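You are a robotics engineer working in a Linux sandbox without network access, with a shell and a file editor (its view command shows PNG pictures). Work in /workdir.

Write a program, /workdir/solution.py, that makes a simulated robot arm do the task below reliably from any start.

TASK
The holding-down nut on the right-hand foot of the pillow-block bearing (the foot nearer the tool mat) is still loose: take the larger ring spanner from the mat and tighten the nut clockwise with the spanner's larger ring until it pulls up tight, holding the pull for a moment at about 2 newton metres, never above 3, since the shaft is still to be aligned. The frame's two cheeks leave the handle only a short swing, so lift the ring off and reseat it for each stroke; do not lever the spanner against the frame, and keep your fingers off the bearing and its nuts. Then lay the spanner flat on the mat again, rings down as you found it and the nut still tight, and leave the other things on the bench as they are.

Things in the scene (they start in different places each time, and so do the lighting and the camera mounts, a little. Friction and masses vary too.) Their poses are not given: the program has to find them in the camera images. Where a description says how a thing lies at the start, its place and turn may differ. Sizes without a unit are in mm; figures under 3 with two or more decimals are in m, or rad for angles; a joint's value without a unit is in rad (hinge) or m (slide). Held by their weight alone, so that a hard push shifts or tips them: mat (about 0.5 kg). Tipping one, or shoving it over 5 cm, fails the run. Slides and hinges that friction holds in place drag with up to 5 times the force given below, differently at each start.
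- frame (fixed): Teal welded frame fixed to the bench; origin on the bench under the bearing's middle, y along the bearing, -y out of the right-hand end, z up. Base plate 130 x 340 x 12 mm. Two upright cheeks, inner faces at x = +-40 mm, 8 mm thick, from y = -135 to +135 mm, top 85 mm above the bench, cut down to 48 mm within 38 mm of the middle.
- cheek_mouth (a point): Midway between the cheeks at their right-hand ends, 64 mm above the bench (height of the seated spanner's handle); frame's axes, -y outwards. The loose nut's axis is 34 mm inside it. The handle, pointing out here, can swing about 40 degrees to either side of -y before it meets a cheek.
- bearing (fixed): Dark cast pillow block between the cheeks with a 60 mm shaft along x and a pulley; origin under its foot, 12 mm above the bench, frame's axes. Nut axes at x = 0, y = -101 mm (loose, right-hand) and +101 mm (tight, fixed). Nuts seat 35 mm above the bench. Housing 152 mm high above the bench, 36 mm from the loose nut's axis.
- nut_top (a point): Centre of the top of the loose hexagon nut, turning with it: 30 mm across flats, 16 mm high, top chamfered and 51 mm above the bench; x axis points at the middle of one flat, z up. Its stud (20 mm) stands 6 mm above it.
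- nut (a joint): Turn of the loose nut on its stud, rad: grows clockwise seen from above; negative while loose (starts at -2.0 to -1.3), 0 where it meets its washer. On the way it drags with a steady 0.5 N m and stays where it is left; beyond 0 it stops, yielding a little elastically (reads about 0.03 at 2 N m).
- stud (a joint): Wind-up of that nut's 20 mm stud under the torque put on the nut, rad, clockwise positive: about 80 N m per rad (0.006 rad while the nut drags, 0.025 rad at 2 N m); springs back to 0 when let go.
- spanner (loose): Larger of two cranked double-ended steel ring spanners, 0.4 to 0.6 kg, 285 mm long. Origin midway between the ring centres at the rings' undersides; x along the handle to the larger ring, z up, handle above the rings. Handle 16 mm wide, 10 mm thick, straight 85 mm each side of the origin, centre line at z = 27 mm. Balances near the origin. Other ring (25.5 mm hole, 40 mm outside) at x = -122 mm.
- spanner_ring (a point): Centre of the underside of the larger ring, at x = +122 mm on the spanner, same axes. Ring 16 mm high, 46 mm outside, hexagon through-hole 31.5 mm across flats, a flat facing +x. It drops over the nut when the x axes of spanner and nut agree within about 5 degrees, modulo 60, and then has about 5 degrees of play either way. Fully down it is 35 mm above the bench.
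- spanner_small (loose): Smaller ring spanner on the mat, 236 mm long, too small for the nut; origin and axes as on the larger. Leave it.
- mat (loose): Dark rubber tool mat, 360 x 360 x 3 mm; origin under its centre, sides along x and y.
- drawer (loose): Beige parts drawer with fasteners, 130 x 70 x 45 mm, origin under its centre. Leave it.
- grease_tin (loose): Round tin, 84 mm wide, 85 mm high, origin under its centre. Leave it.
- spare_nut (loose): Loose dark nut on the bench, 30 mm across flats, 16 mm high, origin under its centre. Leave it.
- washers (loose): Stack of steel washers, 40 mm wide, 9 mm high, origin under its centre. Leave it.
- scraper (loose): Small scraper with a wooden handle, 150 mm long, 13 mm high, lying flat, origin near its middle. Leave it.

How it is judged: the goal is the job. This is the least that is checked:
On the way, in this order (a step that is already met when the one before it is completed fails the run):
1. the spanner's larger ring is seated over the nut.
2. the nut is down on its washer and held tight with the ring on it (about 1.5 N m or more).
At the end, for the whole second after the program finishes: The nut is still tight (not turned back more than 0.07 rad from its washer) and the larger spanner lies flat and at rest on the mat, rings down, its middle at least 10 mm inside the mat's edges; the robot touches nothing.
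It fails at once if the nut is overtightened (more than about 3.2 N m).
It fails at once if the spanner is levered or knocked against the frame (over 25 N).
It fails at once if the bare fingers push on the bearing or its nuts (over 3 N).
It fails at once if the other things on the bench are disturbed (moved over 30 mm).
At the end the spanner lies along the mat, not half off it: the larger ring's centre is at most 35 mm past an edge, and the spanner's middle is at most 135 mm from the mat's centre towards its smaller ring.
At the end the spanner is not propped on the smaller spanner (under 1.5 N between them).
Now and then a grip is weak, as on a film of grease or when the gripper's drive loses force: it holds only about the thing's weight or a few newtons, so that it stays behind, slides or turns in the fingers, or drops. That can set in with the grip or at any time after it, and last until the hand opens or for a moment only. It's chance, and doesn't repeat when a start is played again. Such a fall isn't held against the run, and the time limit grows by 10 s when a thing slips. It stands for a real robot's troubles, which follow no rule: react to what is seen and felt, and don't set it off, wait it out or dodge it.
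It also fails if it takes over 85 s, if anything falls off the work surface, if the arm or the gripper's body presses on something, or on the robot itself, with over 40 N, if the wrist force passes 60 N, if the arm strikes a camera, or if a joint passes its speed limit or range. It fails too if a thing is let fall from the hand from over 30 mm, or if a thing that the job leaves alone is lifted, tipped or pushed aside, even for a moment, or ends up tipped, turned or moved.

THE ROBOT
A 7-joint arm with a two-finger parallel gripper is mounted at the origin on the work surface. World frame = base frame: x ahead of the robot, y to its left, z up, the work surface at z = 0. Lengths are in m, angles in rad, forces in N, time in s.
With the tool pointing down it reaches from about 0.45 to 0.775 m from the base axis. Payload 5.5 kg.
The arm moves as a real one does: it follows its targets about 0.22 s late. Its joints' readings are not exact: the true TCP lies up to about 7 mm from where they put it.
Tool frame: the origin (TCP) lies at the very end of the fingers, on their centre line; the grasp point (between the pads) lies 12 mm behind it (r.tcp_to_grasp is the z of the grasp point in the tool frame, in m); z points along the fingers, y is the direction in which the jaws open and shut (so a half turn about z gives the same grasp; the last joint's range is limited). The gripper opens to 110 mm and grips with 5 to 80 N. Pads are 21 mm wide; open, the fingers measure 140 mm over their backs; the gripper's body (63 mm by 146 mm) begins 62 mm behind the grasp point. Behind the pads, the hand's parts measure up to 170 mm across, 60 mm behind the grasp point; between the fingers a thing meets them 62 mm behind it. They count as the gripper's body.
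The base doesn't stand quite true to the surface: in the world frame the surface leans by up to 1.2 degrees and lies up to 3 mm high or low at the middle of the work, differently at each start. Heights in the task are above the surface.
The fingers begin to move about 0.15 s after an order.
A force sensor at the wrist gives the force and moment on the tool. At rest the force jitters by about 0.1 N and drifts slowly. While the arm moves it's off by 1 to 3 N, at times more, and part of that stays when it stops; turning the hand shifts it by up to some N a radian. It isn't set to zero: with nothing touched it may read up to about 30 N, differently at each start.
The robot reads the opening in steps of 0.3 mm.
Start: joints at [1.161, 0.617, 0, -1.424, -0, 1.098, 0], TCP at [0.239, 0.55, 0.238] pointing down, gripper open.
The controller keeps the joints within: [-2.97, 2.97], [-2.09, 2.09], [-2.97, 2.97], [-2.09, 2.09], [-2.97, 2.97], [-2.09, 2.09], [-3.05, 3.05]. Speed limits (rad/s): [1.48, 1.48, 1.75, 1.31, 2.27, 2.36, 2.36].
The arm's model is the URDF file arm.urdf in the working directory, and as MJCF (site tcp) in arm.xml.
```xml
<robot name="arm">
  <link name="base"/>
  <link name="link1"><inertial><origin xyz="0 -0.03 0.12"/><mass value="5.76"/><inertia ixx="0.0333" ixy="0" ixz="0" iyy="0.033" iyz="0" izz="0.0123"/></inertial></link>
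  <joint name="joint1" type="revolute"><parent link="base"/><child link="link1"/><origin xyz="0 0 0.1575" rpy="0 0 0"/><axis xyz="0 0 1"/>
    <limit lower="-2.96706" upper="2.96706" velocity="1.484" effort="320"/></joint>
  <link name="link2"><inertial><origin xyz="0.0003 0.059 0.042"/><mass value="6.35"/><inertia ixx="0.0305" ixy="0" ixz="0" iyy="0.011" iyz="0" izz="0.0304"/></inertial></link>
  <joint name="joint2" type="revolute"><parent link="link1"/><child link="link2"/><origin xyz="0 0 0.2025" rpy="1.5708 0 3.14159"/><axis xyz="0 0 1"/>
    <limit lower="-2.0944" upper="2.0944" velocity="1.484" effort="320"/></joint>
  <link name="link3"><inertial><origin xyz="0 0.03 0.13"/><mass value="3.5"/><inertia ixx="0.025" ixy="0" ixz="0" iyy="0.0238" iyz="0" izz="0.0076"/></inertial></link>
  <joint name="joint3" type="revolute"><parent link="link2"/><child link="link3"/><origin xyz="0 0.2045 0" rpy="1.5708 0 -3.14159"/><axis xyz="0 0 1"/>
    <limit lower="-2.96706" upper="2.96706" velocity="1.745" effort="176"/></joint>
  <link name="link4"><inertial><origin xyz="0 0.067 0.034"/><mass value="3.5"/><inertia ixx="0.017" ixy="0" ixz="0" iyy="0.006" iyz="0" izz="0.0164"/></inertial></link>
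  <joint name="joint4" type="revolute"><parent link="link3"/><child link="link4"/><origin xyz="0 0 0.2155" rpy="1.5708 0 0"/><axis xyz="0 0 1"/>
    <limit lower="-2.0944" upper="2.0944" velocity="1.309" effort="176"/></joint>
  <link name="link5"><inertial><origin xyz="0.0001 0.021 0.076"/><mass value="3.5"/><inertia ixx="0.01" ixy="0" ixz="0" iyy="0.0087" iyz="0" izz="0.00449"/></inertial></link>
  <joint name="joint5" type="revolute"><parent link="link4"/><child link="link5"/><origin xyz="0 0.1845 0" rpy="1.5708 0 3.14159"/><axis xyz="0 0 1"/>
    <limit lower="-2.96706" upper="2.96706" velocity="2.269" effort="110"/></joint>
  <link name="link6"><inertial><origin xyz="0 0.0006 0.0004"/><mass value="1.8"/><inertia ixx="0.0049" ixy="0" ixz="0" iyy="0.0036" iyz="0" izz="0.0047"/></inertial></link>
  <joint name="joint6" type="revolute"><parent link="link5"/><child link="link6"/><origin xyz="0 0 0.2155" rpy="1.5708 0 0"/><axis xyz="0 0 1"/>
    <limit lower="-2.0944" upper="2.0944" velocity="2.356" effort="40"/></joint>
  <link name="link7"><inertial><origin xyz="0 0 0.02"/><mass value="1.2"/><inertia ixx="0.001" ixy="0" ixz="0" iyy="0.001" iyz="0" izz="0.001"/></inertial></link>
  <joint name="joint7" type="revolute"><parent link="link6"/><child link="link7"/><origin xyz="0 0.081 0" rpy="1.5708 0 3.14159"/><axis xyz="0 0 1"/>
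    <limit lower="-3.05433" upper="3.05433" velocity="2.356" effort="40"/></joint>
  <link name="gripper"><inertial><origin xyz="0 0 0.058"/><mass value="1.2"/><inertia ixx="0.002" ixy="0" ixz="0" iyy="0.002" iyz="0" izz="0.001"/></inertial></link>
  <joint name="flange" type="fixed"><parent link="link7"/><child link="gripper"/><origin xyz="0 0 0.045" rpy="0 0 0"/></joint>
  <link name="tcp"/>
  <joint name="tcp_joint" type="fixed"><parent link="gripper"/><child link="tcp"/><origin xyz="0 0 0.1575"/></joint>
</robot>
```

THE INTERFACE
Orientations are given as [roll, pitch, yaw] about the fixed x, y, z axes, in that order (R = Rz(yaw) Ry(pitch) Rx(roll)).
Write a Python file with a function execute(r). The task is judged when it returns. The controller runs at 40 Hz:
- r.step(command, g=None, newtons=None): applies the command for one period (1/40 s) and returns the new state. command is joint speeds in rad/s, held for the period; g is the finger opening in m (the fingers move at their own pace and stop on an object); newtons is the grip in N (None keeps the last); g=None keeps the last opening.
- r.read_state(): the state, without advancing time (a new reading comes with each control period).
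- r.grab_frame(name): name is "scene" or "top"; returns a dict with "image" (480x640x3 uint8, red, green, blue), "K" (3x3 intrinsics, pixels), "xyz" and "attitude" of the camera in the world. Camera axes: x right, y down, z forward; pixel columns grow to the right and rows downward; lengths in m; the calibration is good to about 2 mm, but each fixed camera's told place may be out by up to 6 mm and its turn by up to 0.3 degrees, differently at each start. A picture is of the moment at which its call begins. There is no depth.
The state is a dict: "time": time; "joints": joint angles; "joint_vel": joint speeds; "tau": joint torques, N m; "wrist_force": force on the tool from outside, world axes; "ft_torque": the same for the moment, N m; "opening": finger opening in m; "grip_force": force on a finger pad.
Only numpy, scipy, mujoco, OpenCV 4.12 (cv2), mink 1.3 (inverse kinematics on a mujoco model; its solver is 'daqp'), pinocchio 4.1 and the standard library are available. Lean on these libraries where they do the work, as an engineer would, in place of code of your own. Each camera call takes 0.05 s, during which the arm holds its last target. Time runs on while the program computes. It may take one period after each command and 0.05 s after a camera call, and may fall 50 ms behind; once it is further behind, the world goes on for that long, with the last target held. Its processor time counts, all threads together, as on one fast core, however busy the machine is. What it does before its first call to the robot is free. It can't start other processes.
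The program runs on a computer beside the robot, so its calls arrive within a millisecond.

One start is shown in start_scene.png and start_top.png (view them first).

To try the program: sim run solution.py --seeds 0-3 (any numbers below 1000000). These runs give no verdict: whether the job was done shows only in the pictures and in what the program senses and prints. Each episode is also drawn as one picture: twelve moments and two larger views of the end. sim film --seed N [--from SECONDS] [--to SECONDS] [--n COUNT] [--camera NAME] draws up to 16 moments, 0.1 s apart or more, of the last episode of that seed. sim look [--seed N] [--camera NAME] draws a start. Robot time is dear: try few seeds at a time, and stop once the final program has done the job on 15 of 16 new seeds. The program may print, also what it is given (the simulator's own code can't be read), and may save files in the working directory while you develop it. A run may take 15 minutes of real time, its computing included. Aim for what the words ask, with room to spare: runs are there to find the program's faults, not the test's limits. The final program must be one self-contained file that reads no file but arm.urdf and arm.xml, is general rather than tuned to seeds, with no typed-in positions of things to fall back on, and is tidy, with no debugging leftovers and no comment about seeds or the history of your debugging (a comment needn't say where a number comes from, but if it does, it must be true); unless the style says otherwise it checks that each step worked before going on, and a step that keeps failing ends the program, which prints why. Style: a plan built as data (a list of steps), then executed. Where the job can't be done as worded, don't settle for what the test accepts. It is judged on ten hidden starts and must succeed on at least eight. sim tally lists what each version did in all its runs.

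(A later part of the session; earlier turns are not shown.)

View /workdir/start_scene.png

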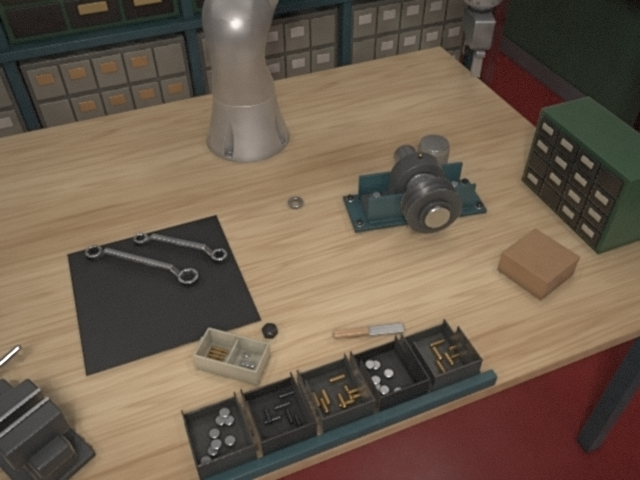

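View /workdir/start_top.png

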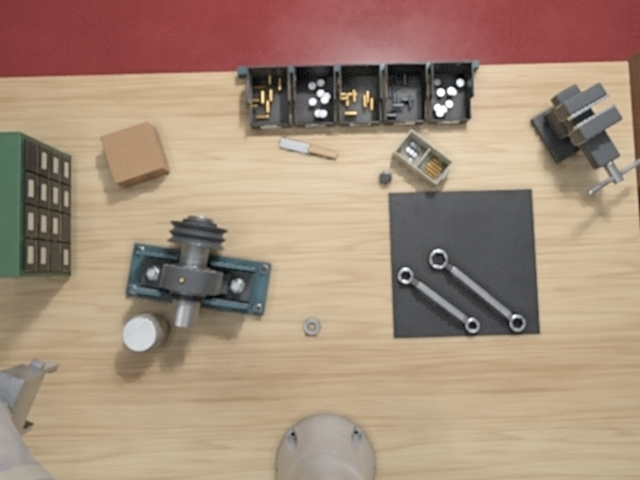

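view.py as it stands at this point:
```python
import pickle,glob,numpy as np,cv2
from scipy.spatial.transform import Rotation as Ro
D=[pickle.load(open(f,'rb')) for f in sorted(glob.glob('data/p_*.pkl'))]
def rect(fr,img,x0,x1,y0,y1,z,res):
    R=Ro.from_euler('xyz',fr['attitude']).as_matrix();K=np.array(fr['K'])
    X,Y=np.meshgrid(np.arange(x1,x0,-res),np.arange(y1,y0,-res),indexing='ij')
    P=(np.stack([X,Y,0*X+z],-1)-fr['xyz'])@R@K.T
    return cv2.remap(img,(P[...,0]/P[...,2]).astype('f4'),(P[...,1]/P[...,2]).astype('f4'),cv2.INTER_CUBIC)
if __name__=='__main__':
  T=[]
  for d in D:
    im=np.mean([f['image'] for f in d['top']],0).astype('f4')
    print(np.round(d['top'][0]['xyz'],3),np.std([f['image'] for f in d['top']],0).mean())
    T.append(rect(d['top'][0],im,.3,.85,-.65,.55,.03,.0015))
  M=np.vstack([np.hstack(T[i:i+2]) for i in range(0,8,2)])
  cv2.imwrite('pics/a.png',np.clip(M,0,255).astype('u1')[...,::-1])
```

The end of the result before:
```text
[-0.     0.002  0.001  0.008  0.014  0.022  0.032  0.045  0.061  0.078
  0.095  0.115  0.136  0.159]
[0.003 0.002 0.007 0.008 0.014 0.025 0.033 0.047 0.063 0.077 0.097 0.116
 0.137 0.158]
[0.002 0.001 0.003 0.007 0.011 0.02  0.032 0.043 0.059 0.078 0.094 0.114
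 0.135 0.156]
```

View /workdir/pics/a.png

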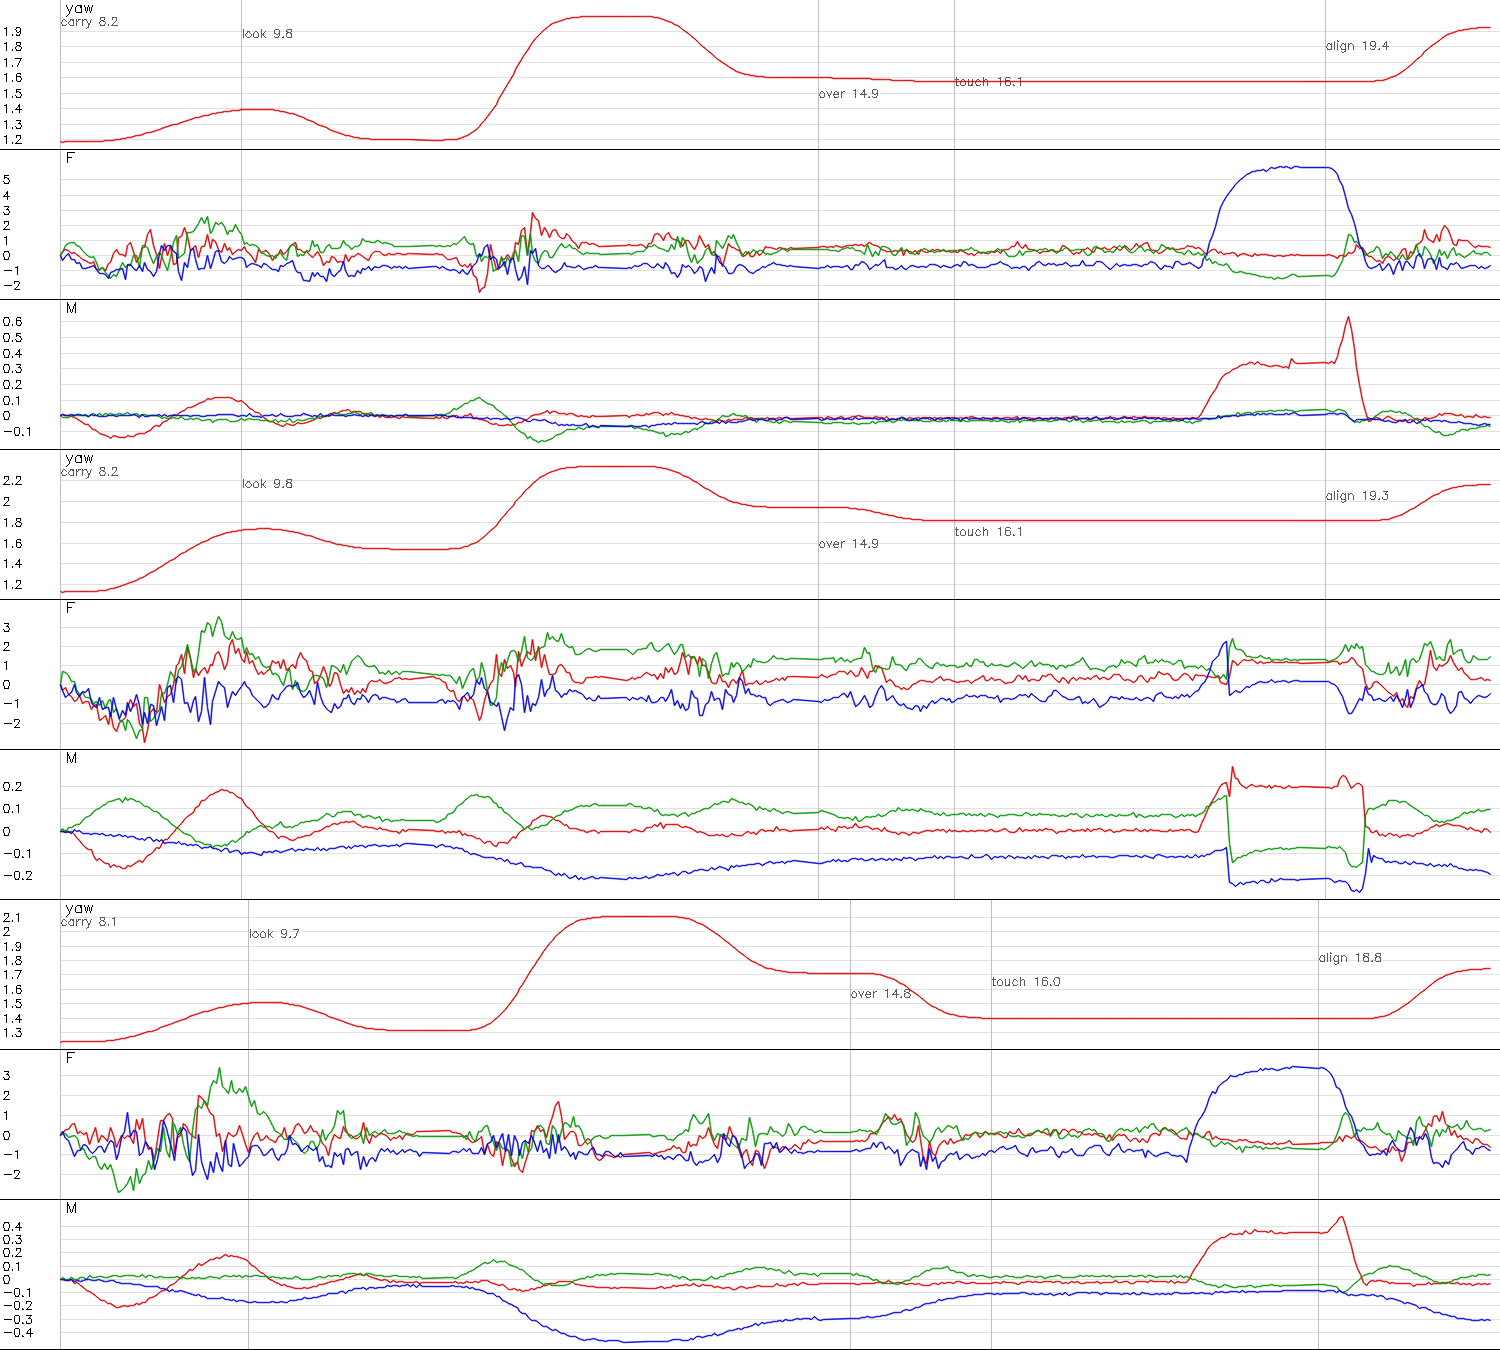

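```bash
cd /workdir; cat > solution.py <<'E'
"""Tighten the loose holding-down nut of a pillow block with the larger ring spanner.

The job is the list PLAN at the end of this file; execute() works through it.
The overhead camera finds things and lines the ring up with the nut; everything
in contact is done by the wrist's force sensor. Units are m, rad, N and s.
"""
from collections import Counter, deque
from dataclasses import dataclass
from typing import Callable

import cv2
import mink
import mujoco
import numpy as np
from scipy.ndimage import map_coordinates
from scipy.optimize import minimize
from scipy.spatial.transform import Rotation

# The robot
DT = 0.025
LAG = 0.22
JOINT_SPEEDS = (1.48, 1.48, 1.75, 1.31, 2.27, 2.36, 2.36)
ELBOW_LEAN = 0.7            # joint 3: keeps the forearm out of the overhead view of the ring
WRIST_HEIGHT = 0.283        # of joint 6 above the TCP
WRIST_SHADE = 0.088         # a ring's line of sight must pass this far from the wrist
OPENING, FIRM, SOFT = 0.038, 80.0, 20.0
BUMP = 20.0                 # unexpected force that stops a move

# The things
BENCH = (0.20, 0.92, -0.70, 0.60)   # x and y range searched in the pictures
MAT_HALF, MAT_TOP = 0.180, 0.003
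RING_ARM, RING_RADIUS, RING_HEIGHT = 0.122, 0.023, 0.016
TCP_ON_HANDLE = 0.0135      # height of the finger tips above the rings' undersides
NUT_ARM, NUT_SEAT, NUT_EDGE = 0.101, 0.035, 0.047
FLAT = np.pi / 3
PLAY = 0.085                # of the ring on the nut, either way
SAG = 0.12                  # droop of the handle when the spanner hangs on the nut

# The job
HOVER = 0.080               # height at which the ring is carried
SWING, SWING_LIMIT = 0.59, 0.655    # of the handle, either way; the cheeks are at 0.70
SURELY_LOOSE = 1.1          # the nut turns at least this far before it meets its washer
TIGHT, TORQUE_LIMIT = 2.0, 2.85
BITE = 0.33                 # torque that shows the ring is driving the nut
GRIP_STIFFNESS, STUD_STIFFNESS = 28.0, 80.0     # N m / rad
PRESS = 3.5                 # downward force while seating
TRIES = 3

UP = np.array([0.0, 0.0, 1.0])


class Trouble(Exception):
    """A step did not do what it should."""


def require(condition, complaint):
    if not condition:
        raise Trouble(complaint)


# ---------------------------------------------------------------- geometry

def heading(yaw):
    return np.stack([np.cos(yaw), np.sin(yaw), np.zeros_like(yaw)], -1)


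def bearing(vector):
    return np.arctan2(vector[1], vector[0])


def wrap(angle, period=2 * np.pi):
    return (angle + period / 2) % period - period / 2


def attitude(yaw, pitch=0.0):
    """Axes of the spanner or the hand; a positive pitch lowers the handle behind the ring."""
    return Rotation.from_euler("ZY", [yaw, -pitch]).as_matrix()


def pose(point, yaw, pitch=0.0, z=None):
    return np.array([point[0], point[1], point[2] if z is None else z, yaw, pitch])


def circle(radius, count):
    return radius * heading(np.arange(count) * 2 * np.pi / count)


def maximise(score, start, step):
    start = np.asarray(start, float)
    simplex = np.vstack([start, start + step * np.eye(len(start))])
    result = minimize(lambda x: -score(x), start, method="Nelder-Mead",
                      options=dict(initial_simplex=simplex, xatol=1e-4, fatol=1e-3))
    return result.x, -result.fun


# ---------------------------------------------------------------- seeing

class View:
    """The mean of a few overhead pictures, with the camera's geometry."""

    def __init__(self, robot, count):
        frames = [robot.grab_frame("top") for _ in range(count)]
        self.rgb = np.mean([f["image"] for f in frames], axis=0, dtype=np.float32) + 1
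        self.shade = np.log(self.rgb.mean(-1) + 10)
        self.eye = np.asarray(frames[0]["xyz"])
        axes = Rotation.from_euler("xyz", frames[0]["attitude"]).as_matrix()
        self.to_pixels = axes @ np.asarray(frames[0]["K"]).T

    def project(self, points):
        h = (points - self.eye) @ self.to_pixels
        return h[..., :2] / h[..., 2:]

    def sample(self, image, points):
        uv = self.project(points)
        return map_coordinates(image, [uv[..., 1], uv[..., 0]], order=1, mode="nearest")

    def along_sight(self, point, z):
        """The point at height z that is seen in the same pixel as the given one."""
        return self.eye + (point - self.eye) * (z - self.eye[2]) / (point[2] - self.eye[2])

    def plan(self, image, z, cell):
        """The image as a map of the bench at height z, and each cell's place."""
        x, y = np.mgrid[BENCH[0]:BENCH[1]:cell, BENCH[2]:BENCH[3]:cell]
        grid = np.stack([x, y, np.full_like(x, z)], -1)
        uv = self.project(grid).astype(np.float32)
        return cv2.remap(image, uv, None, cv2.INTER_LINEAR, borderMode=cv2.BORDER_REPLICATE), grid

    def rim(self, centres, directions, radius, width):
        """How clearly a bright shape of this radius stands out around each centre, up to 1."""
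        inner, outer = (self.sample(self.shade, centres[..., None, :] + directions * r)
                        for r in (radius - width, radius + width))
        return np.tanh(2 * (inner - outer)).mean(-1)

    def find_disc(self, guess, reach, directions, radius, width):
        """Centre and clarity of the bright disc within reach of the guess, at its height."""
        steps = np.arange(-reach, reach + 1e-6, 0.002)
        centres = guess + np.array([(x, y, 0.0) for x in steps for y in steps])
        start = centres[self.rim(centres, directions, radius, width).argmax(), :2]
        xy, clarity = maximise(
            lambda p: self.rim(np.append(p, guess[2]), directions, radius, width), start, 0.001)
        return np.append(xy, guess[2]), clarity


@dataclass
class Mat:
    centre: np.ndarray
    yaw: float
    colour: np.ndarray
    wood: np.ndarray        # colour of the bench around it

    def margin(self, points):
        """How far the points lie inside the mat's edges."""
        return MAT_HALF - np.abs((points - self.centre) @ attitude(self.yaw))[..., :2].max(-1)


def find_mat(view):
    cell = 0.003
    rgb, grid = view.plan(view.rgb, MAT_TOP, cell)
    wood = np.median(rgb, axis=(0, 1))
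    grey = (rgb[..., 0] - rgb[..., 2] < 0.5 * (wood[0] - wood[2])).astype(np.uint8)
    grey = cv2.morphologyEx(grey, cv2.MORPH_OPEN, np.ones((31, 31), np.uint8))
    contours = cv2.findContours(grey, cv2.RETR_EXTERNAL, cv2.CHAIN_APPROX_SIMPLE)[0]
    boxes = [cv2.minAreaRect(c) for c in contours]
    misfits = [np.abs(np.array(box[1]) * cell - 2 * MAT_HALF).max() for box in boxes]
    require(boxes and min(misfits) < 0.05, "the mat is not to be seen")
    (column, row), _, degrees = boxes[np.argmin(misfits)]
    centre = grid[0, 0] + cell * np.array([row, column, 0])
    colour = np.median(rgb[np.abs(grid - centre).max(-1) < 0.8 * MAT_HALF], axis=0)
    return Mat(centre, wrap(-np.radians(degrees), np.pi / 2), colour, wood)


def steel_image(view, mat):
    """Brightness that no mixture of mat and wood explains: about 0 on both, high on steel."""
    def warmth(rgb):
        return rgb[..., 0] / mat.colour[0] - rgb[..., 2] / mat.colour[2]

    dark, light = mat.colour.mean(), mat.wood.mean()
    explained = dark + (light - dark) * warmth(view.rgb) / warmth(mat.wood)
    return np.clip((view.rgb.mean(-1) - explained) / light, -0.1, 0.35).astype(np.float32)


class Outline:
    """A spanner from above: for each ring and the handle, points on it and points beside it."""

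    def __init__(self, arm, radii, ring_top, handle_top, width):
        self.arm, self.radii, self.ring_top, self.width = arm, radii, ring_top, width
        self.parts = []
        for x, radius in zip((arm, -arm), radii):
            around = circle(radius + 0.003, 24)
            around = around[around[:, 0] * np.sign(x) > -0.8 * radius]
            beside = np.vstack([circle(radius - 0.0105, 24), around])
            centre = [x, 0, ring_top]
            self.parts.append((circle(radius - 0.0033, 24) + centre, beside + centre))
        along = np.linspace(-0.65, 0.65, 14) * arm
        self.parts.append([np.array([(x, side * y, handle_top) for x in along for side in (-1, 1)])
                           for y in (width / 2 - 0.003, width / 2 + 0.003)])

    def match(self, view, steel, origin, yaw):
        ahead, left = heading(yaw)[..., None, :], heading(yaw + np.pi / 2)[..., None, :]

        def level(p):
            points = origin[..., None, :] + p[:, :1] * ahead + p[:, 1:2] * left + p[:, 2:] * UP
            return view.sample(steel, points).mean(-1)

        contrast = np.array([level(on) - level(beside) for on, beside in self.parts])
        return contrast.mean(0) + contrast.min(0)

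    def discs(self):
        """Places along the spanner and radii of discs that together cover it."""
        radii = np.full(25, self.width / 2)
        radii[[-1, 0]] = self.radii
        return np.linspace(-self.arm, self.arm, 25), radii


LARGE = Outline(RING_ARM, (RING_RADIUS, 0.020), RING_HEIGHT, 0.031, 0.016)
SMALL = Outline(0.100, (0.019, 0.017), 0.013, 0.026, 0.014)


def find_spanner(view, mat, outline):
    """Origin and yaw of a lying spanner: every direction is tried from each ring-like spot."""
    cell, steel = 0.002, steel_image(view, mat)
    plan, grid = view.plan(steel, MAT_TOP + outline.ring_top, cell)
    off_rim = np.hypot(*np.mgrid[-14:15, -14:15]) * cell - outline.radii[0]
    on = (off_rim > -0.007) & (off_rim < 0)
    beside = (off_rim < -0.010) | ((off_rim > 0.001) & (off_rim < 0.005))
    ringness = cv2.filter2D(plan, -1, on / on.sum() - beside / beside.sum())
    peaks = ringness == cv2.dilate(ringness, np.ones((11, 11), np.uint8))
    rings = grid[peaks][np.argsort(-ringness[peaks])[:12]] - outline.ring_top * UP
    yaws = np.arange(0, 2 * np.pi, 0.025)
    origins = rings[:, None] - outline.arm * heading(yaws)
    scores = outline.match(view, steel, origins, yaws)

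    def score(x):       # yaw is held in tenths, to be on the scale of the lengths
        return outline.match(view, steel, np.array([x[0], x[1], MAT_TOP]), 10 * x[2])

    starts = [(i, scores[i].argmax()) for i in np.argsort(-scores.max(1))[:3]]
    fits = [maximise(score, [*origins[i, j, :2], yaws[j] / 10], 0.002) for i, j in starts]
    x, best = max(fits, key=lambda fit: fit[1])
    require(best > 0.22, "a spanner is not to be seen")
    return np.array([x[0], x[1], MAT_TOP]), wrap(10 * x[2])


def find_frame(view, mat):
    """Rough centre of the teal base plate, and its direction away from the mat."""
    cell, rgb = 0.005, view.rgb / mat.colour
    teal = np.clip((rgb[..., 1:].mean(-1) - rgb[..., 0]) / rgb.mean(-1), -0.2, 0.2)
    plan, grid = view.plan(teal.astype(np.float32), 0.012, cell)
    x, y = np.mgrid[-42:43, -42:43] * cell
    fits = []
    for yaw in np.arange(0, np.pi, 0.07):
        outside = np.maximum(np.abs(x * np.cos(yaw) + y * np.sin(yaw)) - 0.170,
                             np.abs(y * np.cos(yaw) - x * np.sin(yaw)) - 0.065)
        on, beside = (outside > -0.025) & (outside < 0), (outside > 0) & (outside < 0.02)
        match = cv2.filter2D(plan, -1, on / on.sum() - beside / beside.sum())
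        fits.append((match.max(), grid.reshape(-1, 3)[match.argmax()], yaw))
    best, centre, yaw = max(fits, key=lambda fit: fit[0])
    require(best > 0.12, "the frame is not to be seen")
    return centre, (yaw if heading(yaw) @ (centre - mat.centre) > 0 else yaw - np.pi)


def find_nut(view, guess):
    """Centre of a nut and the direction of one of its flats."""
    directions = circle(1.0, 72)
    centre, clarity = view.find_disc(np.append(guess[:2], NUT_EDGE), 0.012, directions, 0.0157, 0.002)
    require(clarity > 0.2, "a nut is not to be seen")
    angles = np.arctan2(directions[:, 1], directions[:, 0])

    def fit(flat):
        return view.rim(centre, directions, 0.015 / np.cos(wrap(angles - flat, FLAT))[:, None], 0.002)

    return centre, max(np.arange(0, FLAT, 0.02), key=fit)


def find_ring(view, guess, yaw):
    """Centre of the held ring's top, at the height of the guess."""
    directions = circle(1.0, 60)
    directions = directions[directions @ heading(yaw) > -0.85]
    centre, clarity = view.find_disc(guess, 0.022, directions, RING_RADIUS, 0.0025)
    require(clarity > 0.5, "the ring is not where it should be in the hand")
    return centre


# ---------------------------------------------------------------- moving and feeling

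class Arm:
    """Steers a work point fixed to the hand: the TCP, or the held ring's underside.

    Poses are (x, y, z, yaw, pitch): `target` as commanded, `at` as measured.
    """

    HAND_TO_TOOL = np.diag([-1.0, 1.0, -1.0])

    def __init__(self, robot):
        model = mujoco.MjModel.from_xml_path("arm.xml")
        self.commanded, self.measured = mink.Configuration(model), mink.Configuration(model)
        self.reach = mink.FrameTask("tcp", "site", position_cost=1.0, orientation_cost=0.3)
        self.posture = mink.PostureTask(model, cost=[0, 0, 0.02, 0, 0, 0, 0])
        speeds = {f"joint{i + 1}": 0.8 * v for i, v in enumerate(JOINT_SPEEDS)}
        self.limits = [mink.ConfigurationLimit(model, min_distance_from_limits=0.015),
                       mink.VelocityLimit(model, speeds)]
        self.robot = robot
        self.offset = np.zeros(3)       # of the work point from the TCP, in the hand's axes
        self.jaws, self.grip, self.holding = None, FIRM, False
        self.wrenches, self.pad_forces = deque(maxlen=8), deque(maxlen=4)
        self.tares, self.tare_slope = [], np.zeros(6)
        self.target = np.zeros(5)
        self.sense(robot.read_state())
        self.commanded.update(self.measured.q)
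        self.target, self.lean = self.at.copy(), self.measured.q[2]
        self.tare()

    def sense(self, state):
        self.time, self.opening = state["time"], state["opening"]
        self.wrenches.append(np.concatenate([state["wrist_force"], state["ft_torque"]]))
        self.pad_forces.append(state["grip_force"])
        self.measured.update(np.asarray(state["joints"]))
        tcp = self.measured.get_transform_frame_to_world("tcp", "site")
        axes = tcp.rotation().as_matrix() @ self.HAND_TO_TOOL
        yaw = self.target[3] + wrap(bearing(axes[:, 0]) - self.target[3])
        self.at = pose(tcp.translation() + axes @ self.offset, yaw, np.arcsin(axes[2, 0]))

    def step(self, target=None):
        """One control period. Complains at once if a held spanner is lost or barely gripped."""
        if target is not None:
            self.target = np.array(target)
        axes = attitude(*self.target[3:])
        self.reach.set_target(mink.SE3.from_rotation_and_translation(
            mink.SO3.from_matrix(axes @ self.HAND_TO_TOOL), self.target[:3] - axes @ self.offset))
        self.lean = min(self.lean + 0.3 * DT, ELBOW_LEAN)
        self.posture.set_target(self.lean * np.eye(7)[2])
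        speeds = mink.solve_ik(self.commanded, [self.reach, self.posture], DT, "daqp",
                               damping=1e-6, limits=self.limits)
        self.commanded.integrate_inplace(speeds, DT)
        self.sense(self.robot.step(speeds, self.jaws, self.grip))
        if self.holding:
            require(self.handle_in_jaws(), "the spanner has slipped from between the pads")
            require(max(self.pad_forces) > 0.4 * self.grip, "the grip has gone weak")

    def handle_in_jaws(self):
        return 0.012 < self.opening < 0.020

    def wait(self, seconds):
        for _ in range(round(seconds / DT)):
            self.step()

    def glide(self, velocity, turn=0.0):
        self.step(self.target + DT * np.array([*velocity, turn, 0.0]))

    def halt(self):
        """Take back the part of the commanded motion that the arm has yet to make."""
        self.target = self.at.copy()

    def move(self, goal, speed=0.3, turn=1.0, check=None):
        """A smooth move that arcs around the base, and stops if it meets anything."""
        def polar(p):
            return np.array([np.hypot(p[0], p[1]), bearing(p), *p[2:]])

        start, way = polar(self.target), polar(goal) - polar(self.target)
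        length = np.linalg.norm(way[:3] * [1, start[0], 1])
        seconds = 0.35 + max(length / speed, np.abs(way[3:]).max() / turn)
        before = self.load()[:3]
        for u in np.linspace(0, 1, int(seconds / DT) + 1)[1:]:
            p = start + way * u * u * (3 - 2 * u)
            self.step(pose(p[0] * heading(p[1]), p[3], p[4], z=p[2]))
            require(np.linalg.norm(self.load()[:3] - before) < BUMP, "something is in the way")
            if check:
                check()

    def rise_to(self, z):
        if self.target[2] < z - 0.003:
            self.move(pose(self.target, *self.target[3:], z=z), speed=0.15)

    def work_at(self, offset):
        """Change the work point without moving the hand."""
        shift = attitude(*self.target[3:]) @ (offset - self.offset)
        self.target[:3] += shift
        self.at[:3] += shift
        self.offset = np.array(offset, float)

    def close_on_handle(self):
        self.grip = SOFT
        for self.jaws in np.arange(self.opening, 0.010, -0.04 * DT):
            self.step()
        self.jaws, self.grip = 0.0, FIRM
        self.wait(0.35)
        require(self.handle_in_jaws(), "the fingers missed the handle")
        self.holding = True

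    def release(self):
        self.holding, self.jaws = False, OPENING
        self.wait(0.45)

    def tare(self, afresh=False):
        """Zero the sensor, at rest and touching nothing; tares at several yaws give its slope."""
        if afresh:
            self.tares = []
        self.tares.append(np.append(np.mean(list(self.wrenches)[-5:], axis=0), self.at[3]))
        spread = np.array(self.tares) - np.mean(self.tares, axis=0)
        if np.ptp(spread[:, 6]) > 0.3:
            self.tare_slope = spread[:, 6] @ spread[:, :6] / (spread[:, 6] @ spread[:, 6])

    def load(self, samples=2):
        """Force and moment on the hand since the last tare."""
        zero = self.tares[-1][:6] + self.tare_slope * (self.at[3] - self.tares[-1][6])
        return np.mean(list(self.wrenches)[-samples:], axis=0) - zero

    def torque(self, samples=3):
        """Clockwise torque that the upright hand puts on the nut about the work point."""
        load = self.load(samples)
        return load[5] - np.cross(attitude(self.at[3]) @ self.offset, load[:3])[2]

    def give_way(self, sideways=True):
        """Level velocity that relieves the ring; the grip is stiffest along the handle."""
        axes = attitude(self.at[3])
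        gains = np.array([0.0003, 0.001 if sideways else 0.0, 0.0])
        return axes @ np.clip(gains * (self.load()[:3] @ axes), -0.004, 0.004)


# ---------------------------------------------------------------- what is known

class Job:
    def __init__(self, robot):
        self.robot, self.arm = robot, Arm(robot)
        self.view = self.mat = None
        self.spanner = None             # pose of the larger spanner's origin when last seen
        self.small = None               # centres and radii of discs covering the smaller one
        self.resting_place = None       # pose in which the larger one is to be left
        self.nut = self.frame_yaw = None    # as the camera has them
        self.flat = None                # a spanner yaw at which the ring fits the nut
        self.camera_error = None        # where the camera sees a point less where the arm has it
        self.seated = None              # where the arm had the ring when it was last fully down
        self.on_nut = False
        self.turned = 0.0
        self.drag = None                # torque that it takes to run the nut down
        self.on_washer = self.tight = self.laid = False

    def clearance(self, points):
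        """Distance from the points to the smaller spanner, seen from above."""
        centres, radii = self.small
        return (np.linalg.norm((points[..., None, :] - centres)[..., :2], axis=-1) - radii).min(-1)

    def finger_room(self, points, yaw):
        """Gap between the smaller spanner and fingers that are open around the points."""
        across = OPENING / 2 + 0.015
        corners = [points + x * heading(yaw) + y * heading(yaw + np.pi / 2)
                   for x in (-0.011, 0.011) for y in (-across, across)]
        return self.clearance(np.array(corners)).min(0)

    def seat_yaw(self):
        """The fitting yaw that leaves the longest clockwise stroke."""
        middle = self.frame_yaw + SWING - FLAT / 2 + 0.03
        return middle + wrap(self.flat - middle, FLAT)

    def handle_swing(self, torque):
        """The handle's angle in the frame; under torque it trails the hand."""
        return self.arm.target[3] + torque / GRIP_STIFFNESS - self.frame_yaw

    def over_nut(self, z):
        """Where the nut's axis is if the ring's underside meets the nut at height z."""
        return self.view.along_sight(self.nut, z) - self.camera_error


def choose_resting_place(job):
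    """A pose well inside the mat, clear of the smaller spanner, near where the larger lay."""
    steps = np.arange(-0.13, 0.131, 0.013)
    origins = job.mat.centre + np.array([(x, y, 0.0) for x in steps for y in steps])
    origins = origins[np.linalg.norm(origins, axis=1) > 0.48]
    along, radii = (values[::2] for values in LARGE.discs())
    options = []
    for turn in np.arange(-0.3, 0.31, 0.1):
        yaw = job.spanner[3] + turn
        points = origins[:, None] + along[:, None] * heading(yaw)
        room = np.min([(job.clearance(points) - radii).min(1), job.finger_room(origins, yaw),
                       job.mat.margin(points).min(1) - 0.01], axis=0)
        change = np.linalg.norm(origins - job.spanner[:3], axis=1) + 0.1 * abs(turn)
        merit = np.minimum(room, 0.03) - 0.03 * change
        options.append((merit.max(), pose(origins[merit.argmax()], yaw)))
    return max(options, key=lambda option: option[0])[1]


# ---------------------------------------------------------------- the steps

def survey(job):
    view = job.view = View(job.robot, 4)
    job.mat = find_mat(view)
    job.spanner = pose(*find_spanner(view, job.mat, LARGE))
    origin, yaw = find_spanner(view, job.mat, SMALL)
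    along, radii = SMALL.discs()
    job.small = origin + along[:, None] * heading(yaw), radii
    job.resting_place = choose_resting_place(job)
    centre, yaw = find_frame(view, job.mat)
    job.nut, job.flat = find_nut(view, centre - NUT_ARM * heading(yaw))
    span = find_nut(view, centre + NUT_ARM * heading(yaw))[0] - job.nut
    require(abs(np.linalg.norm(span) - 2 * NUT_ARM) < 0.008, "the nuts seen are not the bearing's")
    job.frame_yaw = bearing(span)


def pick_up(job):
    """Grip the handle as near its balance point as the smaller spanner allows, and lift."""
    arm, (origin, (yaw, pitch)) = job.arm, np.split(job.spanner, [3])
    yaw = bearing(origin) + 0.3 + wrap(yaw - bearing(origin) - 0.3)
    shifts = np.arange(-0.020, 0.0251, 0.005)
    room = job.finger_room(origin + shifts[:, None] * heading(yaw), yaw)
    shift = shifts[np.argmax(np.minimum(room, 0.012) - 0.2 * np.abs(shifts))]
    grasp = origin + attitude(yaw, pitch) @ [shift, 0, TCP_ON_HANDLE]

    def untouched():
        require(arm.load()[2] < 4, "the fingers have landed on something")

    job.laid, job.seated, arm.jaws = False, None, OPENING
    arm.move(pose(grasp, yaw, pitch, z=arm.target[2]), speed=0.42)
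    arm.move(pose(grasp + 0.032 * UP, yaw, pitch), speed=0.22)
    arm.wait(0.3)
    arm.tare(afresh=True)
    arm.move(pose(grasp, yaw, pitch), speed=0.04, check=untouched)
    arm.wait(0.2)
    arm.close_on_handle()
    arm.work_at([RING_ARM - shift, 0, -TCP_ON_HANDLE])
    arm.move(pose(arm.target, yaw, z=HOVER), speed=0.1)
    arm.wait(0.2)
    require(arm.load(5)[2] < -2.5, "the spanner's weight is not in the hand")
    arm.tare(afresh=True)


def sighting_pose(job, point, yaw):
    """The ring at the point, with the handle lowered just enough for the wrist not to hide it."""
    for pitch in np.arange(0, 0.19, 0.02):
        wrist = point + attitude(yaw, pitch) @ (WRIST_HEIGHT * UP - job.arm.offset)
        if np.linalg.norm(job.view.along_sight(point, wrist[2]) - wrist) > WRIST_SHADE:
            break
    return pose(point, yaw, pitch)


def sight_ring(job):
    """See the ring above the nut at two yaws: that parts the camera's error from the grip's."""
    arm, fit = job.arm, job.seat_yaw()
    other = fit - 0.75 if fit > job.frame_yaw + 0.1 else fit + 0.75
    above, outwards = np.append(job.nut[:2], HOVER), -heading(job.frame_yaw)
    arm.move(pose(above + 0.08 * outwards, job.frame_yaw))
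    point, rows, errors = above + 0.010 * outwards, [], []
    for yaw in (other, fit):
        arm.move(sighting_pose(job, point, yaw), speed=0.12)
        arm.wait(0.5)
        arm.tare(afresh=not rows)
        top = arm.at[:3] + attitude(*arm.at[3:]) @ (RING_HEIGHT * UP)
        error = find_ring(View(job.robot, 2), top, yaw) - top
        rows.append(np.hstack([np.eye(2), attitude(yaw)[:2, :2]]))
        errors.append(error[:2])
        point = job.view.along_sight(job.nut, HOVER + RING_HEIGHT) - error - RING_HEIGHT * UP
    doubt = np.diag([0.02, 0.02, 0.08, 0.4])    # the pads fix the ring sideways, not lengthways
    x = np.linalg.lstsq(np.vstack([*rows, doubt]), np.concatenate([*errors, np.zeros(4)]))[0]
    job.camera_error = np.append(x[:2], 0.0)
    arm.work_at(arm.offset + np.append(x[2:], 0.0))


def pressing(arm):
    """Velocity that sinks the ring under a light force and lets it centre itself."""
    return arm.give_way() + UP * np.clip(0.005 * (arm.load()[2] - PRESS), -0.016, 0.004)


def sweep_until_down(job, yaws, floor):
    """Press the ring down, turning it through the yaws while it rests on the nut's top.

    It is down when it rests below the height `floor`, or when turning it meets the
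    nut's flats and it sinks no further once turned clear of them.
    """
    arm, yaws, resting, has_bitten = job.arm, deque(yaws), 0.0, False
    deadline = arm.time + 14
    while yaws and arm.time < deadline:
        require(arm.at[2] > floor - 0.014, "the spanner gives way in the fingers")
        resting = resting + DT if arm.load()[2] > 0.7 * PRESS else 0.0
        turn = 0.0
        if arm.at[2] < floor or has_bitten:
            if resting > 0.3:
                return
        elif abs(arm.torque()) > BITE and resting:
            has_bitten, resting, away = True, 0.0, np.sign(arm.torque())
            arm.halt()
            for _ in range(16):
                arm.glide(pressing(arm), away * (PLAY + 0.015) / (16 * DT))
        elif arm.load()[2] > 0.5 * PRESS:
            turn = np.clip((yaws[0] - arm.target[3]) / DT, -0.25, 0.25)
            if abs(turn) < 0.01:
                yaws.popleft()
        arm.glide(pressing(arm), turn)
    raise Trouble("the ring does not drop over the nut")


def seat_ring(job):
    arm, fit = job.arm, job.seat_yaw()
    side = 1.0 if fit < job.frame_yaw else -1.0
    if job.seated is None:
        # Land out of line on purpose: the nut's top then gives the height to judge the drop by.
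        arm.move(pose(job.over_nut(NUT_EDGE + 0.021), fit + side * 0.2), speed=0.05, turn=0.7)
        arm.wait(0.35)
        arm.tare()
        while arm.load()[2] < 1.5:
            require(arm.at[2] > NUT_SEAT - 0.012, "the ring finds no nut to rest on")
            arm.step(pose(job.over_nut(arm.target[2] - 0.014 * DT), arm.target[3]))
        arm.halt()
        floor = arm.at[2] - 0.010
    else:
        def swings_freely():
            require(abs(arm.torque(6)) < 0.8, "the ring has stayed on the nut")

        arm.move(pose(job.seated, fit, z=arm.target[2]), check=swings_freely)
        arm.move(pose(job.seated + 0.020 * UP, fit), speed=0.1)
        arm.wait(0.2)
        arm.tare()
        floor = job.seated[2] + 0.003
    sweep = fit + side * np.array([-0.2, 0.25, -0.3, 0.9])
    sweep_until_down(job, job.frame_yaw + np.clip(sweep - job.frame_yaw, -SWING_LIMIT, SWING_LIMIT), floor)
    arm.move(arm.at + [0, 0, 0.0015, 0, 0])
    job.seated, job.flat, job.on_nut = arm.target[:3].copy(), arm.target[3], True


def riding(arm):
    """Velocity that keeps the seated ring on the nut's axis and resting lightly."""
    return arm.give_way(sideways=False) + UP * np.clip(0.0004 * (arm.load()[2] - 1.0), -0.002, 0.002)


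def stroke_speed(job):
    """Once the washer may be near, slow enough for the arm's lag not to overtighten the nut."""
    if job.turned < SURELY_LOOSE:
        return 0.4
    drag = job.drag or TIGHT
    peak = np.clip(drag + 0.9, TIGHT, TORQUE_LIMIT)
    return np.clip((peak - drag - 0.2) / 3.6, 0.04, 0.28)


def stroke(job):
    """Swing clockwise to the end of the room, or until the torque climbs above the nut's drag."""
    arm, start, bite, speed = job.arm, job.arm.at[3], None, 0.0
    running = deque(maxlen=40)
    job.on_washer = False
    while job.handle_swing(arm.torque(8)) > -SWING:
        speed = min(speed + 2.0 * DT, stroke_speed(job))
        arm.glide(riding(arm), -speed)
        torque = arm.torque()
        if bite is None:
            require(start - arm.at[3] < 4 * PLAY, "the ring turns without the nut")
            bite = arm.at[3] if torque > BITE else None
            continue
        job.turned += speed * DT
        if bite - arm.at[3] > 0.02 + torque / 20:     # past the wind-up of grip and stud
            running.append(torque)
        if len(running) > 12:
            job.drag = np.median(running)
            require(job.drag > BITE - 0.1, "the ring has come off the nut")
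        if job.turned > SURELY_LOOSE and job.drag and torque > job.drag + 0.2 + 0.4 * speed:
            job.on_washer = True
            arm.halt()
            return
        require(torque < TORQUE_LIMIT, "the nut is too stiff to turn")
    arm.wait(0.3)
    require(job.turned < 3.0, "the nut does not pull up")


def pull_tight(job):
    """Bring the torque to the mark and hold it. A nut that runs on is left for another stroke."""
    arm, held = job.arm, 0.0
    mark = np.clip(job.drag + 0.35, TIGHT, TORQUE_LIMIT)
    deadline = arm.time + 6
    while held < 1.0:
        torque = arm.torque()
        if job.handle_swing(torque) < -SWING_LIMIT or arm.time > deadline:
            return
        arm.glide(riding(arm), np.clip(0.1 * (torque - mark), -0.08, 0.08))
        held = held + DT if abs(torque - mark) < 0.15 else 0.0
    job.tight = True
    print(f"held {arm.torque(8):.2f} N m; the nut ran down at {job.drag:.2f} N m")


def ease_off(arm):
    """Turn back to the middle of the ring's play, which leaves the nut where it is."""
    torque = max(arm.torque(), 0.0)
    back = torque / GRIP_STIFFNESS + torque / STUD_STIFFNESS + 0.8 * PLAY * (torque > BITE)
    arm.halt()
    arm.move(arm.target + [0, 0, 0, back, 0], turn=0.4)
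    arm.wait(0.2)


def lift_ring(job):
    arm = job.arm
    ease_off(arm)
    job.flat = arm.target[3]
    deadline = arm.time + 4
    while arm.target[2] < job.seated[2] + 0.027:
        require(arm.time < deadline, "the ring sticks on the nut")
        arm.glide(arm.give_way() + UP * np.clip(0.007 * (arm.load()[2] + 4.5), -0.005, 0.028))
    arm.wait(0.35)
    require(abs(arm.load(5)[2]) < 1.2, "the ring has not come free with the hand")
    arm.tare()
    job.on_nut = False


def withdraw(job):
    """Take the hand up and out from between the cheeks."""
    arm = job.arm
    arm.rise_to(HOVER)
    if np.linalg.norm((arm.target[:3] - job.nut)[:2]) < 0.06:
        arm.move(pose(arm.target[:3] - 0.08 * heading(arm.target[3]), arm.target[3]), speed=0.2)


def lay_down(job):
    """Lower the spanner, in a grip soft enough to let it level, until the mat carries it."""
    arm, yaw = job.arm, job.resting_place[3]
    ring = job.resting_place[:3] + RING_ARM * heading(yaw)
    withdraw(job)
    arm.move(pose(ring, yaw, z=arm.target[2]))
    arm.wait(0.3)
    arm.tare(afresh=True)
    speed = 0.0
    while arm.load()[2] < 5.0:
        require(arm.at[2] > MAT_TOP - 0.02, "the spanner does not come to rest on the mat")
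        near = arm.target[2] < MAT_TOP + 0.016 or arm.load()[2] > 2.5
        arm.grip = SOFT if near else arm.grip
        speed = 0.010 if near else min(speed + 0.2 * DT, 0.05)
        arm.glide(-speed * UP)
    arm.halt()
    arm.wait(0.15)
    arm.release()
    job.laid = True


def look_for_spanner(job):
    """Lift the empty hand, swing it out of the camera's way and find the spanner."""
    arm = job.arm
    if arm.jaws != OPENING:
        arm.release()
    arm.work_at(np.zeros(3))
    arm.rise_to(0.13)
    aside = bearing(job.mat.centre) - 0.6
    arm.move(pose(0.55 * heading(aside), aside + np.pi / 2, z=0.16), speed=0.42)
    arm.wait(0.2)
    job.spanner = pose(*find_spanner(View(job.robot, 2), job.mat, LARGE))


def inspect(job):
    look_for_spanner(job)
    along, radii = LARGE.discs()
    points = job.spanner[:3] + along[:, None] * heading(job.spanner[3])
    job.laid = job.mat.margin(points).min() > 0 and (job.clearance(points) - radii).min() > 0
    require(job.laid, "the spanner does not lie by itself on the mat")


def regrip(job):
    """Let the spanner hang on the nut, grip it afresh at its droop and bring it level."""
    arm = job.arm
    arm.holding = False
    ease_off(arm)
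    arm.release()
    arm.move(pose(job.seated, arm.target[3], SAG), speed=0.05, turn=0.3)
    arm.wait(0.25)
    arm.close_on_handle()
    while arm.target[4] > 0:
        arm.step(arm.target + DT * np.array([*riding(arm), 0.0, -0.12]))
    arm.target[4] = 0.0
    floor = job.seated[2] + 0.008
    sweep_until_down(job, [arm.target[3]], floor)
    arm.move(arm.at + [0, 0, 0.0015, 0, 0])
    job.seated = arm.target[:3].copy()


def give_up_grip(job):
    """Put down a spanner that is still in the fingers, so that it can be gripped afresh."""
    arm = job.arm
    arm.holding = job.on_nut = False
    if arm.jaws == 0.0 and arm.handle_in_jaws():
        if arm.target[2] < MAT_TOP + 0.01 and job.mat.margin(arm.target[:3]) > -0.04:
            arm.release()
        else:
            lay_down(job)


# ---------------------------------------------------------------- the plan

@dataclass(frozen=True)
class Step:
    name: str
    action: Callable
    needed: Callable = lambda job: True
    remedy: tuple = ()          # steps that put things right if this one fails
    resume: str = ""            # where the plan goes on after the remedy
    repeat_from: str = ""       # where the plan goes back to while the nut is loose


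def loose(job):
    return not job.tight


LOOK = Step("look for the spanner", look_for_spanner)
PUT_DOWN = Step("give up the grip", give_up_grip, remedy=(LOOK,), resume="pick up")
REGRIP = Step("regrip on the nut", regrip, remedy=(PUT_DOWN, LOOK), resume="pick up")
START_OVER = dict(remedy=(PUT_DOWN, LOOK), resume="pick up")

PLAN = [
    Step("survey", survey, resume="survey"),
    Step("pick up", pick_up, lambda job: not (job.tight and job.laid), **START_OVER),
    Step("sight the ring", sight_ring, loose, **START_OVER),
    Step("seat the ring", seat_ring, loose, **START_OVER),
    Step("stroke", stroke, loose, remedy=(REGRIP,), resume="stroke"),
    Step("pull tight", pull_tight, lambda job: loose(job) and job.on_washer, (REGRIP,), "stroke"),
    Step("lift the ring", lift_ring, lambda job: job.on_nut, (REGRIP,), "lift the ring",
         repeat_from="seat the ring"),
    Step("lay down", lay_down, lambda job: not job.laid, **START_OVER),
    Step("inspect", inspect, resume="pick up"),
]


def plan_from(name):
    return PLAN[[step.name for step in PLAN].index(name):]


def execute(r):
    job, agenda, failures = Job(r), deque(PLAN), Counter()
    while agenda:
        step = agenda.popleft()
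        if not step.needed(job):
            continue
        try:
            step.action(job)
        except Trouble as trouble:
            job.arm.halt()
            failures[step.name] += 1
            print(f"{job.arm.time:.1f} s, {step.name}: {trouble}")
            if not step.resume or failures[step.name] >= TRIES:
                print(f"Giving up: cannot {step.name}.")
                return
            agenda = deque([*step.remedy, *plan_from(step.resume)])
        else:
            if step.repeat_from and loose(job):
                agenda = deque(plan_from(step.repeat_from))
    print(f"Done after {job.arm.time:.1f} s: the nut is tight and the spanner is on the mat.")
E
cat > devtail.py <<'E'

# ======== development logging (not part of the solution) ========
import pickle as _pk, dataclasses as _dc, os as _os
_L=[];_TAG=[''];_PICS=[];_J=[]
_step0=Arm.step
def _step(self,target=None):
    try: _step0(self,target)
    finally:
        _L.append((_TAG[0],self.time,*self.target,*self.at,*self.load(1),self.torque(1),self.opening,self.pad_forces[-1],*self.measured.q))
        if 'HOOK' in globals(): HOOK(self)
Arm.step=_step
_v0=View.__init__
def _v(self,robot,count):
    _v0(self,robot,count);_PICS.append((_TAG[0],_J[0].arm.time,_J[0].arm.at.copy(),self.rgb.astype('f2'),self.eye,self.to_pixels))
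View.__init__=_v
def _wrapstep(s):
    a=s.action
    if getattr(a,'w',0): return
    def f(job):
        _J[:]=[job];_TAG[0]=s.name;t=job.arm.time;n=len(_L);fit=job.seat_yaw() if job.flat is not None and job.frame_yaw is not None else 0;prev=job.seated
        a(job);d=np.degrees;x=''
        if s.name=='survey': x='nut %s fy %.1f fit %.1f sp %s rest %s'%(job.nut[:2].round(3),d(job.frame_yaw),d(job.seat_yaw()-job.frame_yaw),job.spanner[[0,1,3]].round(3),job.resting_place[[0,1,3]].round(3))
        if s.name=='pick up': x='off %.3f'%job.arm.offset[0]
        if s.name=='sight the ring': x='e %s off %s'%((job.camera_error[:2]*1e3).round(1),(job.arm.offset[:2]*1e3).round(1))
        if s.name=='seat the ring': x='psi %.1f dyaw %.1f z %.1f dxy %s'%(d(job.flat-job.frame_yaw),d(job.flat-fit),job.seated[2]*1e3,((job.seated-(job.over_nut(job.seated[2]+.013) if prev is None else prev))[:2]*1e3).round(1))
        if s.name in('stroke','pull tight') and len(_L)>n:
            A=np.array([l[1:] for l in _L[n:]]);tq=np.convolve(A[:,17],np.ones(3)/3,'same');b=np.argmax(tq>.33)
            x='drag %.2f turned %.2f peak %.2f play %.1f end %.1f'%(job.drag or 0,job.turned,tq.max(),d(A[0,9]-A[b,9]),d(job.handle_swing(job.arm.torque())))
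        if s.name=='lift the ring':
            A=np.array([l[1:] for l in _L[n:]]);x='zero %.2f minFz %.1f endF %s'%(A[-8:-1,17].mean(),A[:,13].min(),A[-6:-1,11:14].mean(0).round(1))
        if s.name=='lay down': x='z %.1f'%(job.arm.at[2]*1e3)
        if s.name=='inspect': x='d %s'%(job.spanner-job.resting_place)[[0,1,3]].round(3)
        print('%5.1f %4.1f %s %s'%(t,job.arm.time-t,s.name[:7],x))
    f.w=1;object.__setattr__(s,'action',f)
    for q in s.remedy:_wrapstep(q)
for _s in PLAN:_wrapstep(_s)
_ex=execute
def execute(r):
    try:_ex(r)
    finally:
        j=_J[0];fn='data/r_%.3f_%.3f.pkl'%tuple(j.nut[:2]) if j.nut is not None else 'data/r_fail.pkl'
        _pk.dump((_L,_PICS,j.frame_yaw),open(fn,'wb'));print(fn)
E
cat > pl.py <<'E'
import pickle,sys;from plot import *
L,P,fy=pickle.load(open(sys.argv[1],'rb'));tags=np.array([l[0] for l in L]);A=np.array([l[1:] for l in L])
t0,t1=(float(x) for x in sys.argv[2:4]);m=(A[:,0]>=t0)&(A[:,0]<=t1);B=A[m];y=B[:,9]
loc=lambda V:np.stack([V[:,0]*np.cos(y)+V[:,1]*np.sin(y),V[:,1]*np.cos(y)-V[:,0]*np.sin(y),V[:,2]],1)
plot(B[:,0],[('z',np.minimum(B[:,[3,8]]*1e3,90)),('xy',np.clip((B[:,6:8]-np.median(B[:,6:8],0))*1e3,-6,6)),('yaw,pitch',np.degrees(B[:,[4,9,10]]-[fy,fy,0])),('F',loc(B[:,11:14])),('M',loc(B[:,14:17])),('tau',B[:,17]),('open,grip/2',np.c_[np.minimum(B[:,18]*1e3,45),B[:,19]/2])],tags[m],sys.argv[4] if len(sys.argv)>4 else 'pics/p.png',H=175)
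E
cat > dev.sh <<'E'
cat solution.py devtail.py $2 > dev.py; sim run dev.py --seeds $1 | grep -v '^  printed'
E
cat > off.py <<'E'
from view import D
import solution as S,numpy as np,time
class R:
    def __init__(s,d): s.d=d;s.i=0
    def read_state(s): return s.d['s']
    def grab_frame(s,n): s.i+=1;return s.d[n][s.i%4]
for d in D:
    j=S.Job(R(d));t=time.process_time();S.survey(j)
    print(j.nut.round(4),np.degrees([j.frame_yaw,j.seat_yaw()-j.frame_yaw]).round(1),j.spanner.round(3),j.resting_place.round(3),j.mat.centre.round(3),round(j.mat.yaw,3),round(time.process_time()-t,2))
E
python3 off.py && sh dev.sh 1,4,6
```

```text
[0.6016 0.1518 0.047 ] [ 99.9 -10.1] [ 0.382 -0.346  0.003  1.131  0.   ] [ 0.393 -0.346  0.003  1.131  0.   ] [ 0.471 -0.346  0.003] 0.0 1.98
[0.6436 0.0186 0.047 ] [79.7  5.5] [ 0.594 -0.376  0.003  1.367  0.   ] [ 0.581 -0.367  0.003  1.367  0.   ] [ 0.477 -0.354  0.003] 0.0 1.82
[ 0.5474 -0.0066  0.047 ] [78.4 20.5] [ 0.51  -0.423  0.003  0.996  0.   ] [ 0.512 -0.407  0.003  0.796  0.   ] [ 0.473 -0.355  0.003] 0.0 1.64
[0.6186 0.1141 0.047 ] [91.2 21.6] [ 0.497 -0.41   0.003  1.207  0.   ] [ 0.502 -0.385  0.003  1.207  0.   ] [ 0.476 -0.359  0.003] 0.0 1.65
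[0.5083 0.1485 0.047 ] [80.2 32.5] [ 0.455 -0.297  0.003  1.187  0.   ] [ 0.445 -0.328  0.003  1.187  0.   ] [ 0.471 -0.354  0.003] 0.0 1.61
[0.6093 0.0294 0.047 ] [ 84.6 -12. ] [ 0.497 -0.39   0.003  0.933  0.   ] [ 0.499 -0.391  0.003  0.933  0.   ] [ 0.473 -0.352  0.003] 0.0 1.55
[0.548 0.201 0.047] [86.6 18.1] [ 0.522 -0.375  0.003  1.233  0.   ] [ 0.552 -0.37   0.003  1.233  0.   ] [ 0.474 -0.357  0.003] 0.0 1.61
[0.543  0.1747 0.047 ] [ 83.5 -14.3] [ 0.457 -0.302  0.003  1.111  0.   ] [ 0.435 -0.331  0.003  1.111  0.   ] [ 0.474 -0.357  0.003] 0.0 1.54
seed 1: ran (93.97 s, 0.6 s of it while the program computed)
  peaks (forces smoothed over 0.04 s; joint_speed as a share of its limit): {'wrist_N': 22.37, 'joint_speed': 0.78}
      0.0  0.0 survey nut [0.602 0.152] fy 99.9 fit -10.1 sp [ 0.382 -0.346  1.131] rest [ 0.393 -0.346  1.131]
      0.0  8.9 pick up off 0.122
      8.9  4.6 sight t e [0.1 4.7] off [1.196e+02 1.000e-01]
    26.8 s, seat the ring: the ring does not drop over the nut
     26.8  7.1 give up 
     33.9  2.4 look fo 
     36.3  6.0 pick up off 0.122
     42.4  4.5 sight t e [-0.5  4.4] off [119.5  -0.2]
    59.7 s, seat the ring: the ring does not drop over the nut
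     59.7  6.4 give up 
     66.1  2.4 look fo 
     68.5  6.1 pick up off 0.122
     74.6  4.6 sight t e [0.2 4.8] off [1.196e+02 1.000e-01]
    92.6 s, seat the ring: the ring does not drop over the nut
    Giving up: cannot seat the ring.
    data/r_0.602_0.152.pkl
seed 4: ran (46.88 s, 0.57 s of it while the program computed)
  peaks (forces smoothed over 0.04 s; joint_speed as a share of its limit): {'wrist_N': 17.13, 'joint_speed': 0.76}
      0.0  0.0 survey nut [0.508 0.148] fy 80.2 fit 32.5 sp [ 0.455 -0.297  1.187] rest [ 0.445 -0.328  1.187]
      0.0  8.7 pick up off 0.122
      8.7  4.3 sight t e [1.2 0.6] off [123.8   0.2]
     13.0  6.1 seat th psi 22.8 dyaw -9.7 z 22.4 dxy [ 0.5 -2.7]
     19.1  2.9 stroke drag 0.96 turned 0.97 peak 1.08 play 0.3 end -34.1
     22.0  2.1 lift th zero -0.03 minFz -1.1 endF [0.2 0.2 0.1]
     24.1  4.5 seat th psi 31.0 dyaw -0.0 z 18.7 dxy [ 0.1 -0.2]
     28.6  3.3 stroke drag 0.98 turned 1.69 peak 1.28 play 2.0 end -11.2
    held 2.00 N m; the nut ran down at 0.98 N m
     31.9  2.4 pull ti drag 0.98 turned 1.69 peak 2.04 play 0.0 end -13.5
     34.2  2.2 lift th zero 0.02 minFz -1.3 endF [-0.1 -0.1  0.1]
     36.5  6.4 lay dow z 4.2
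     42.9  2.5 inspect d [-0.001 -0.001 -0.009]
    Done after 45.4 s: the nut is tight and the spanner is on the mat.
    data/r_0.508_0.148.pkl
seed 6: stopped at 85.00 s: out of time (85.0 s, 0.6 s of it while the program computed)
  peaks (forces smoothed over 0.04 s; joint_speed as a share of its limit): {'wrist_N': 17.51, 'joint_speed': 0.73}
      0.0  0.0 survey nut [0.548 0.201] fy 86.6 fit 18.1 sp [ 0.522 -0.375  1.233] rest [ 0.552 -0.37   1.233]
      0.0  8.8 pick up off 0.107
      8.8  4.8 sight t e [ 3.1 -1.1] off [111.3   0.5]
    26.8 s, seat the ring: the ring does not drop over the nut
     26.8  6.9 give up 
     33.7  2.7 look fo 
     36.4  6.2 pick up off 0.122
     42.6  4.8 sight t e [ 2.8 -1.5] off [125.6   0.6]
    60.6 s, seat the ring: the ring does not drop over the nut
     60.6  6.8 give up 
     67.4  2.7 look fo 
     70.1  6.3 pick up off 0.122
     76.4  4.8 sight t e [ 2.9 -1.4] off [125.7   0.7]
    data/r_0.548_0.201.pkl
seed 1 drawn, picture: /workdir/pics/film_16_1.png
seed 4 drawn, picture: /workdir/pics/film_16_4.png
seed 6 drawn, picture: /workdir/pics/film_16_6.png
3 run
```

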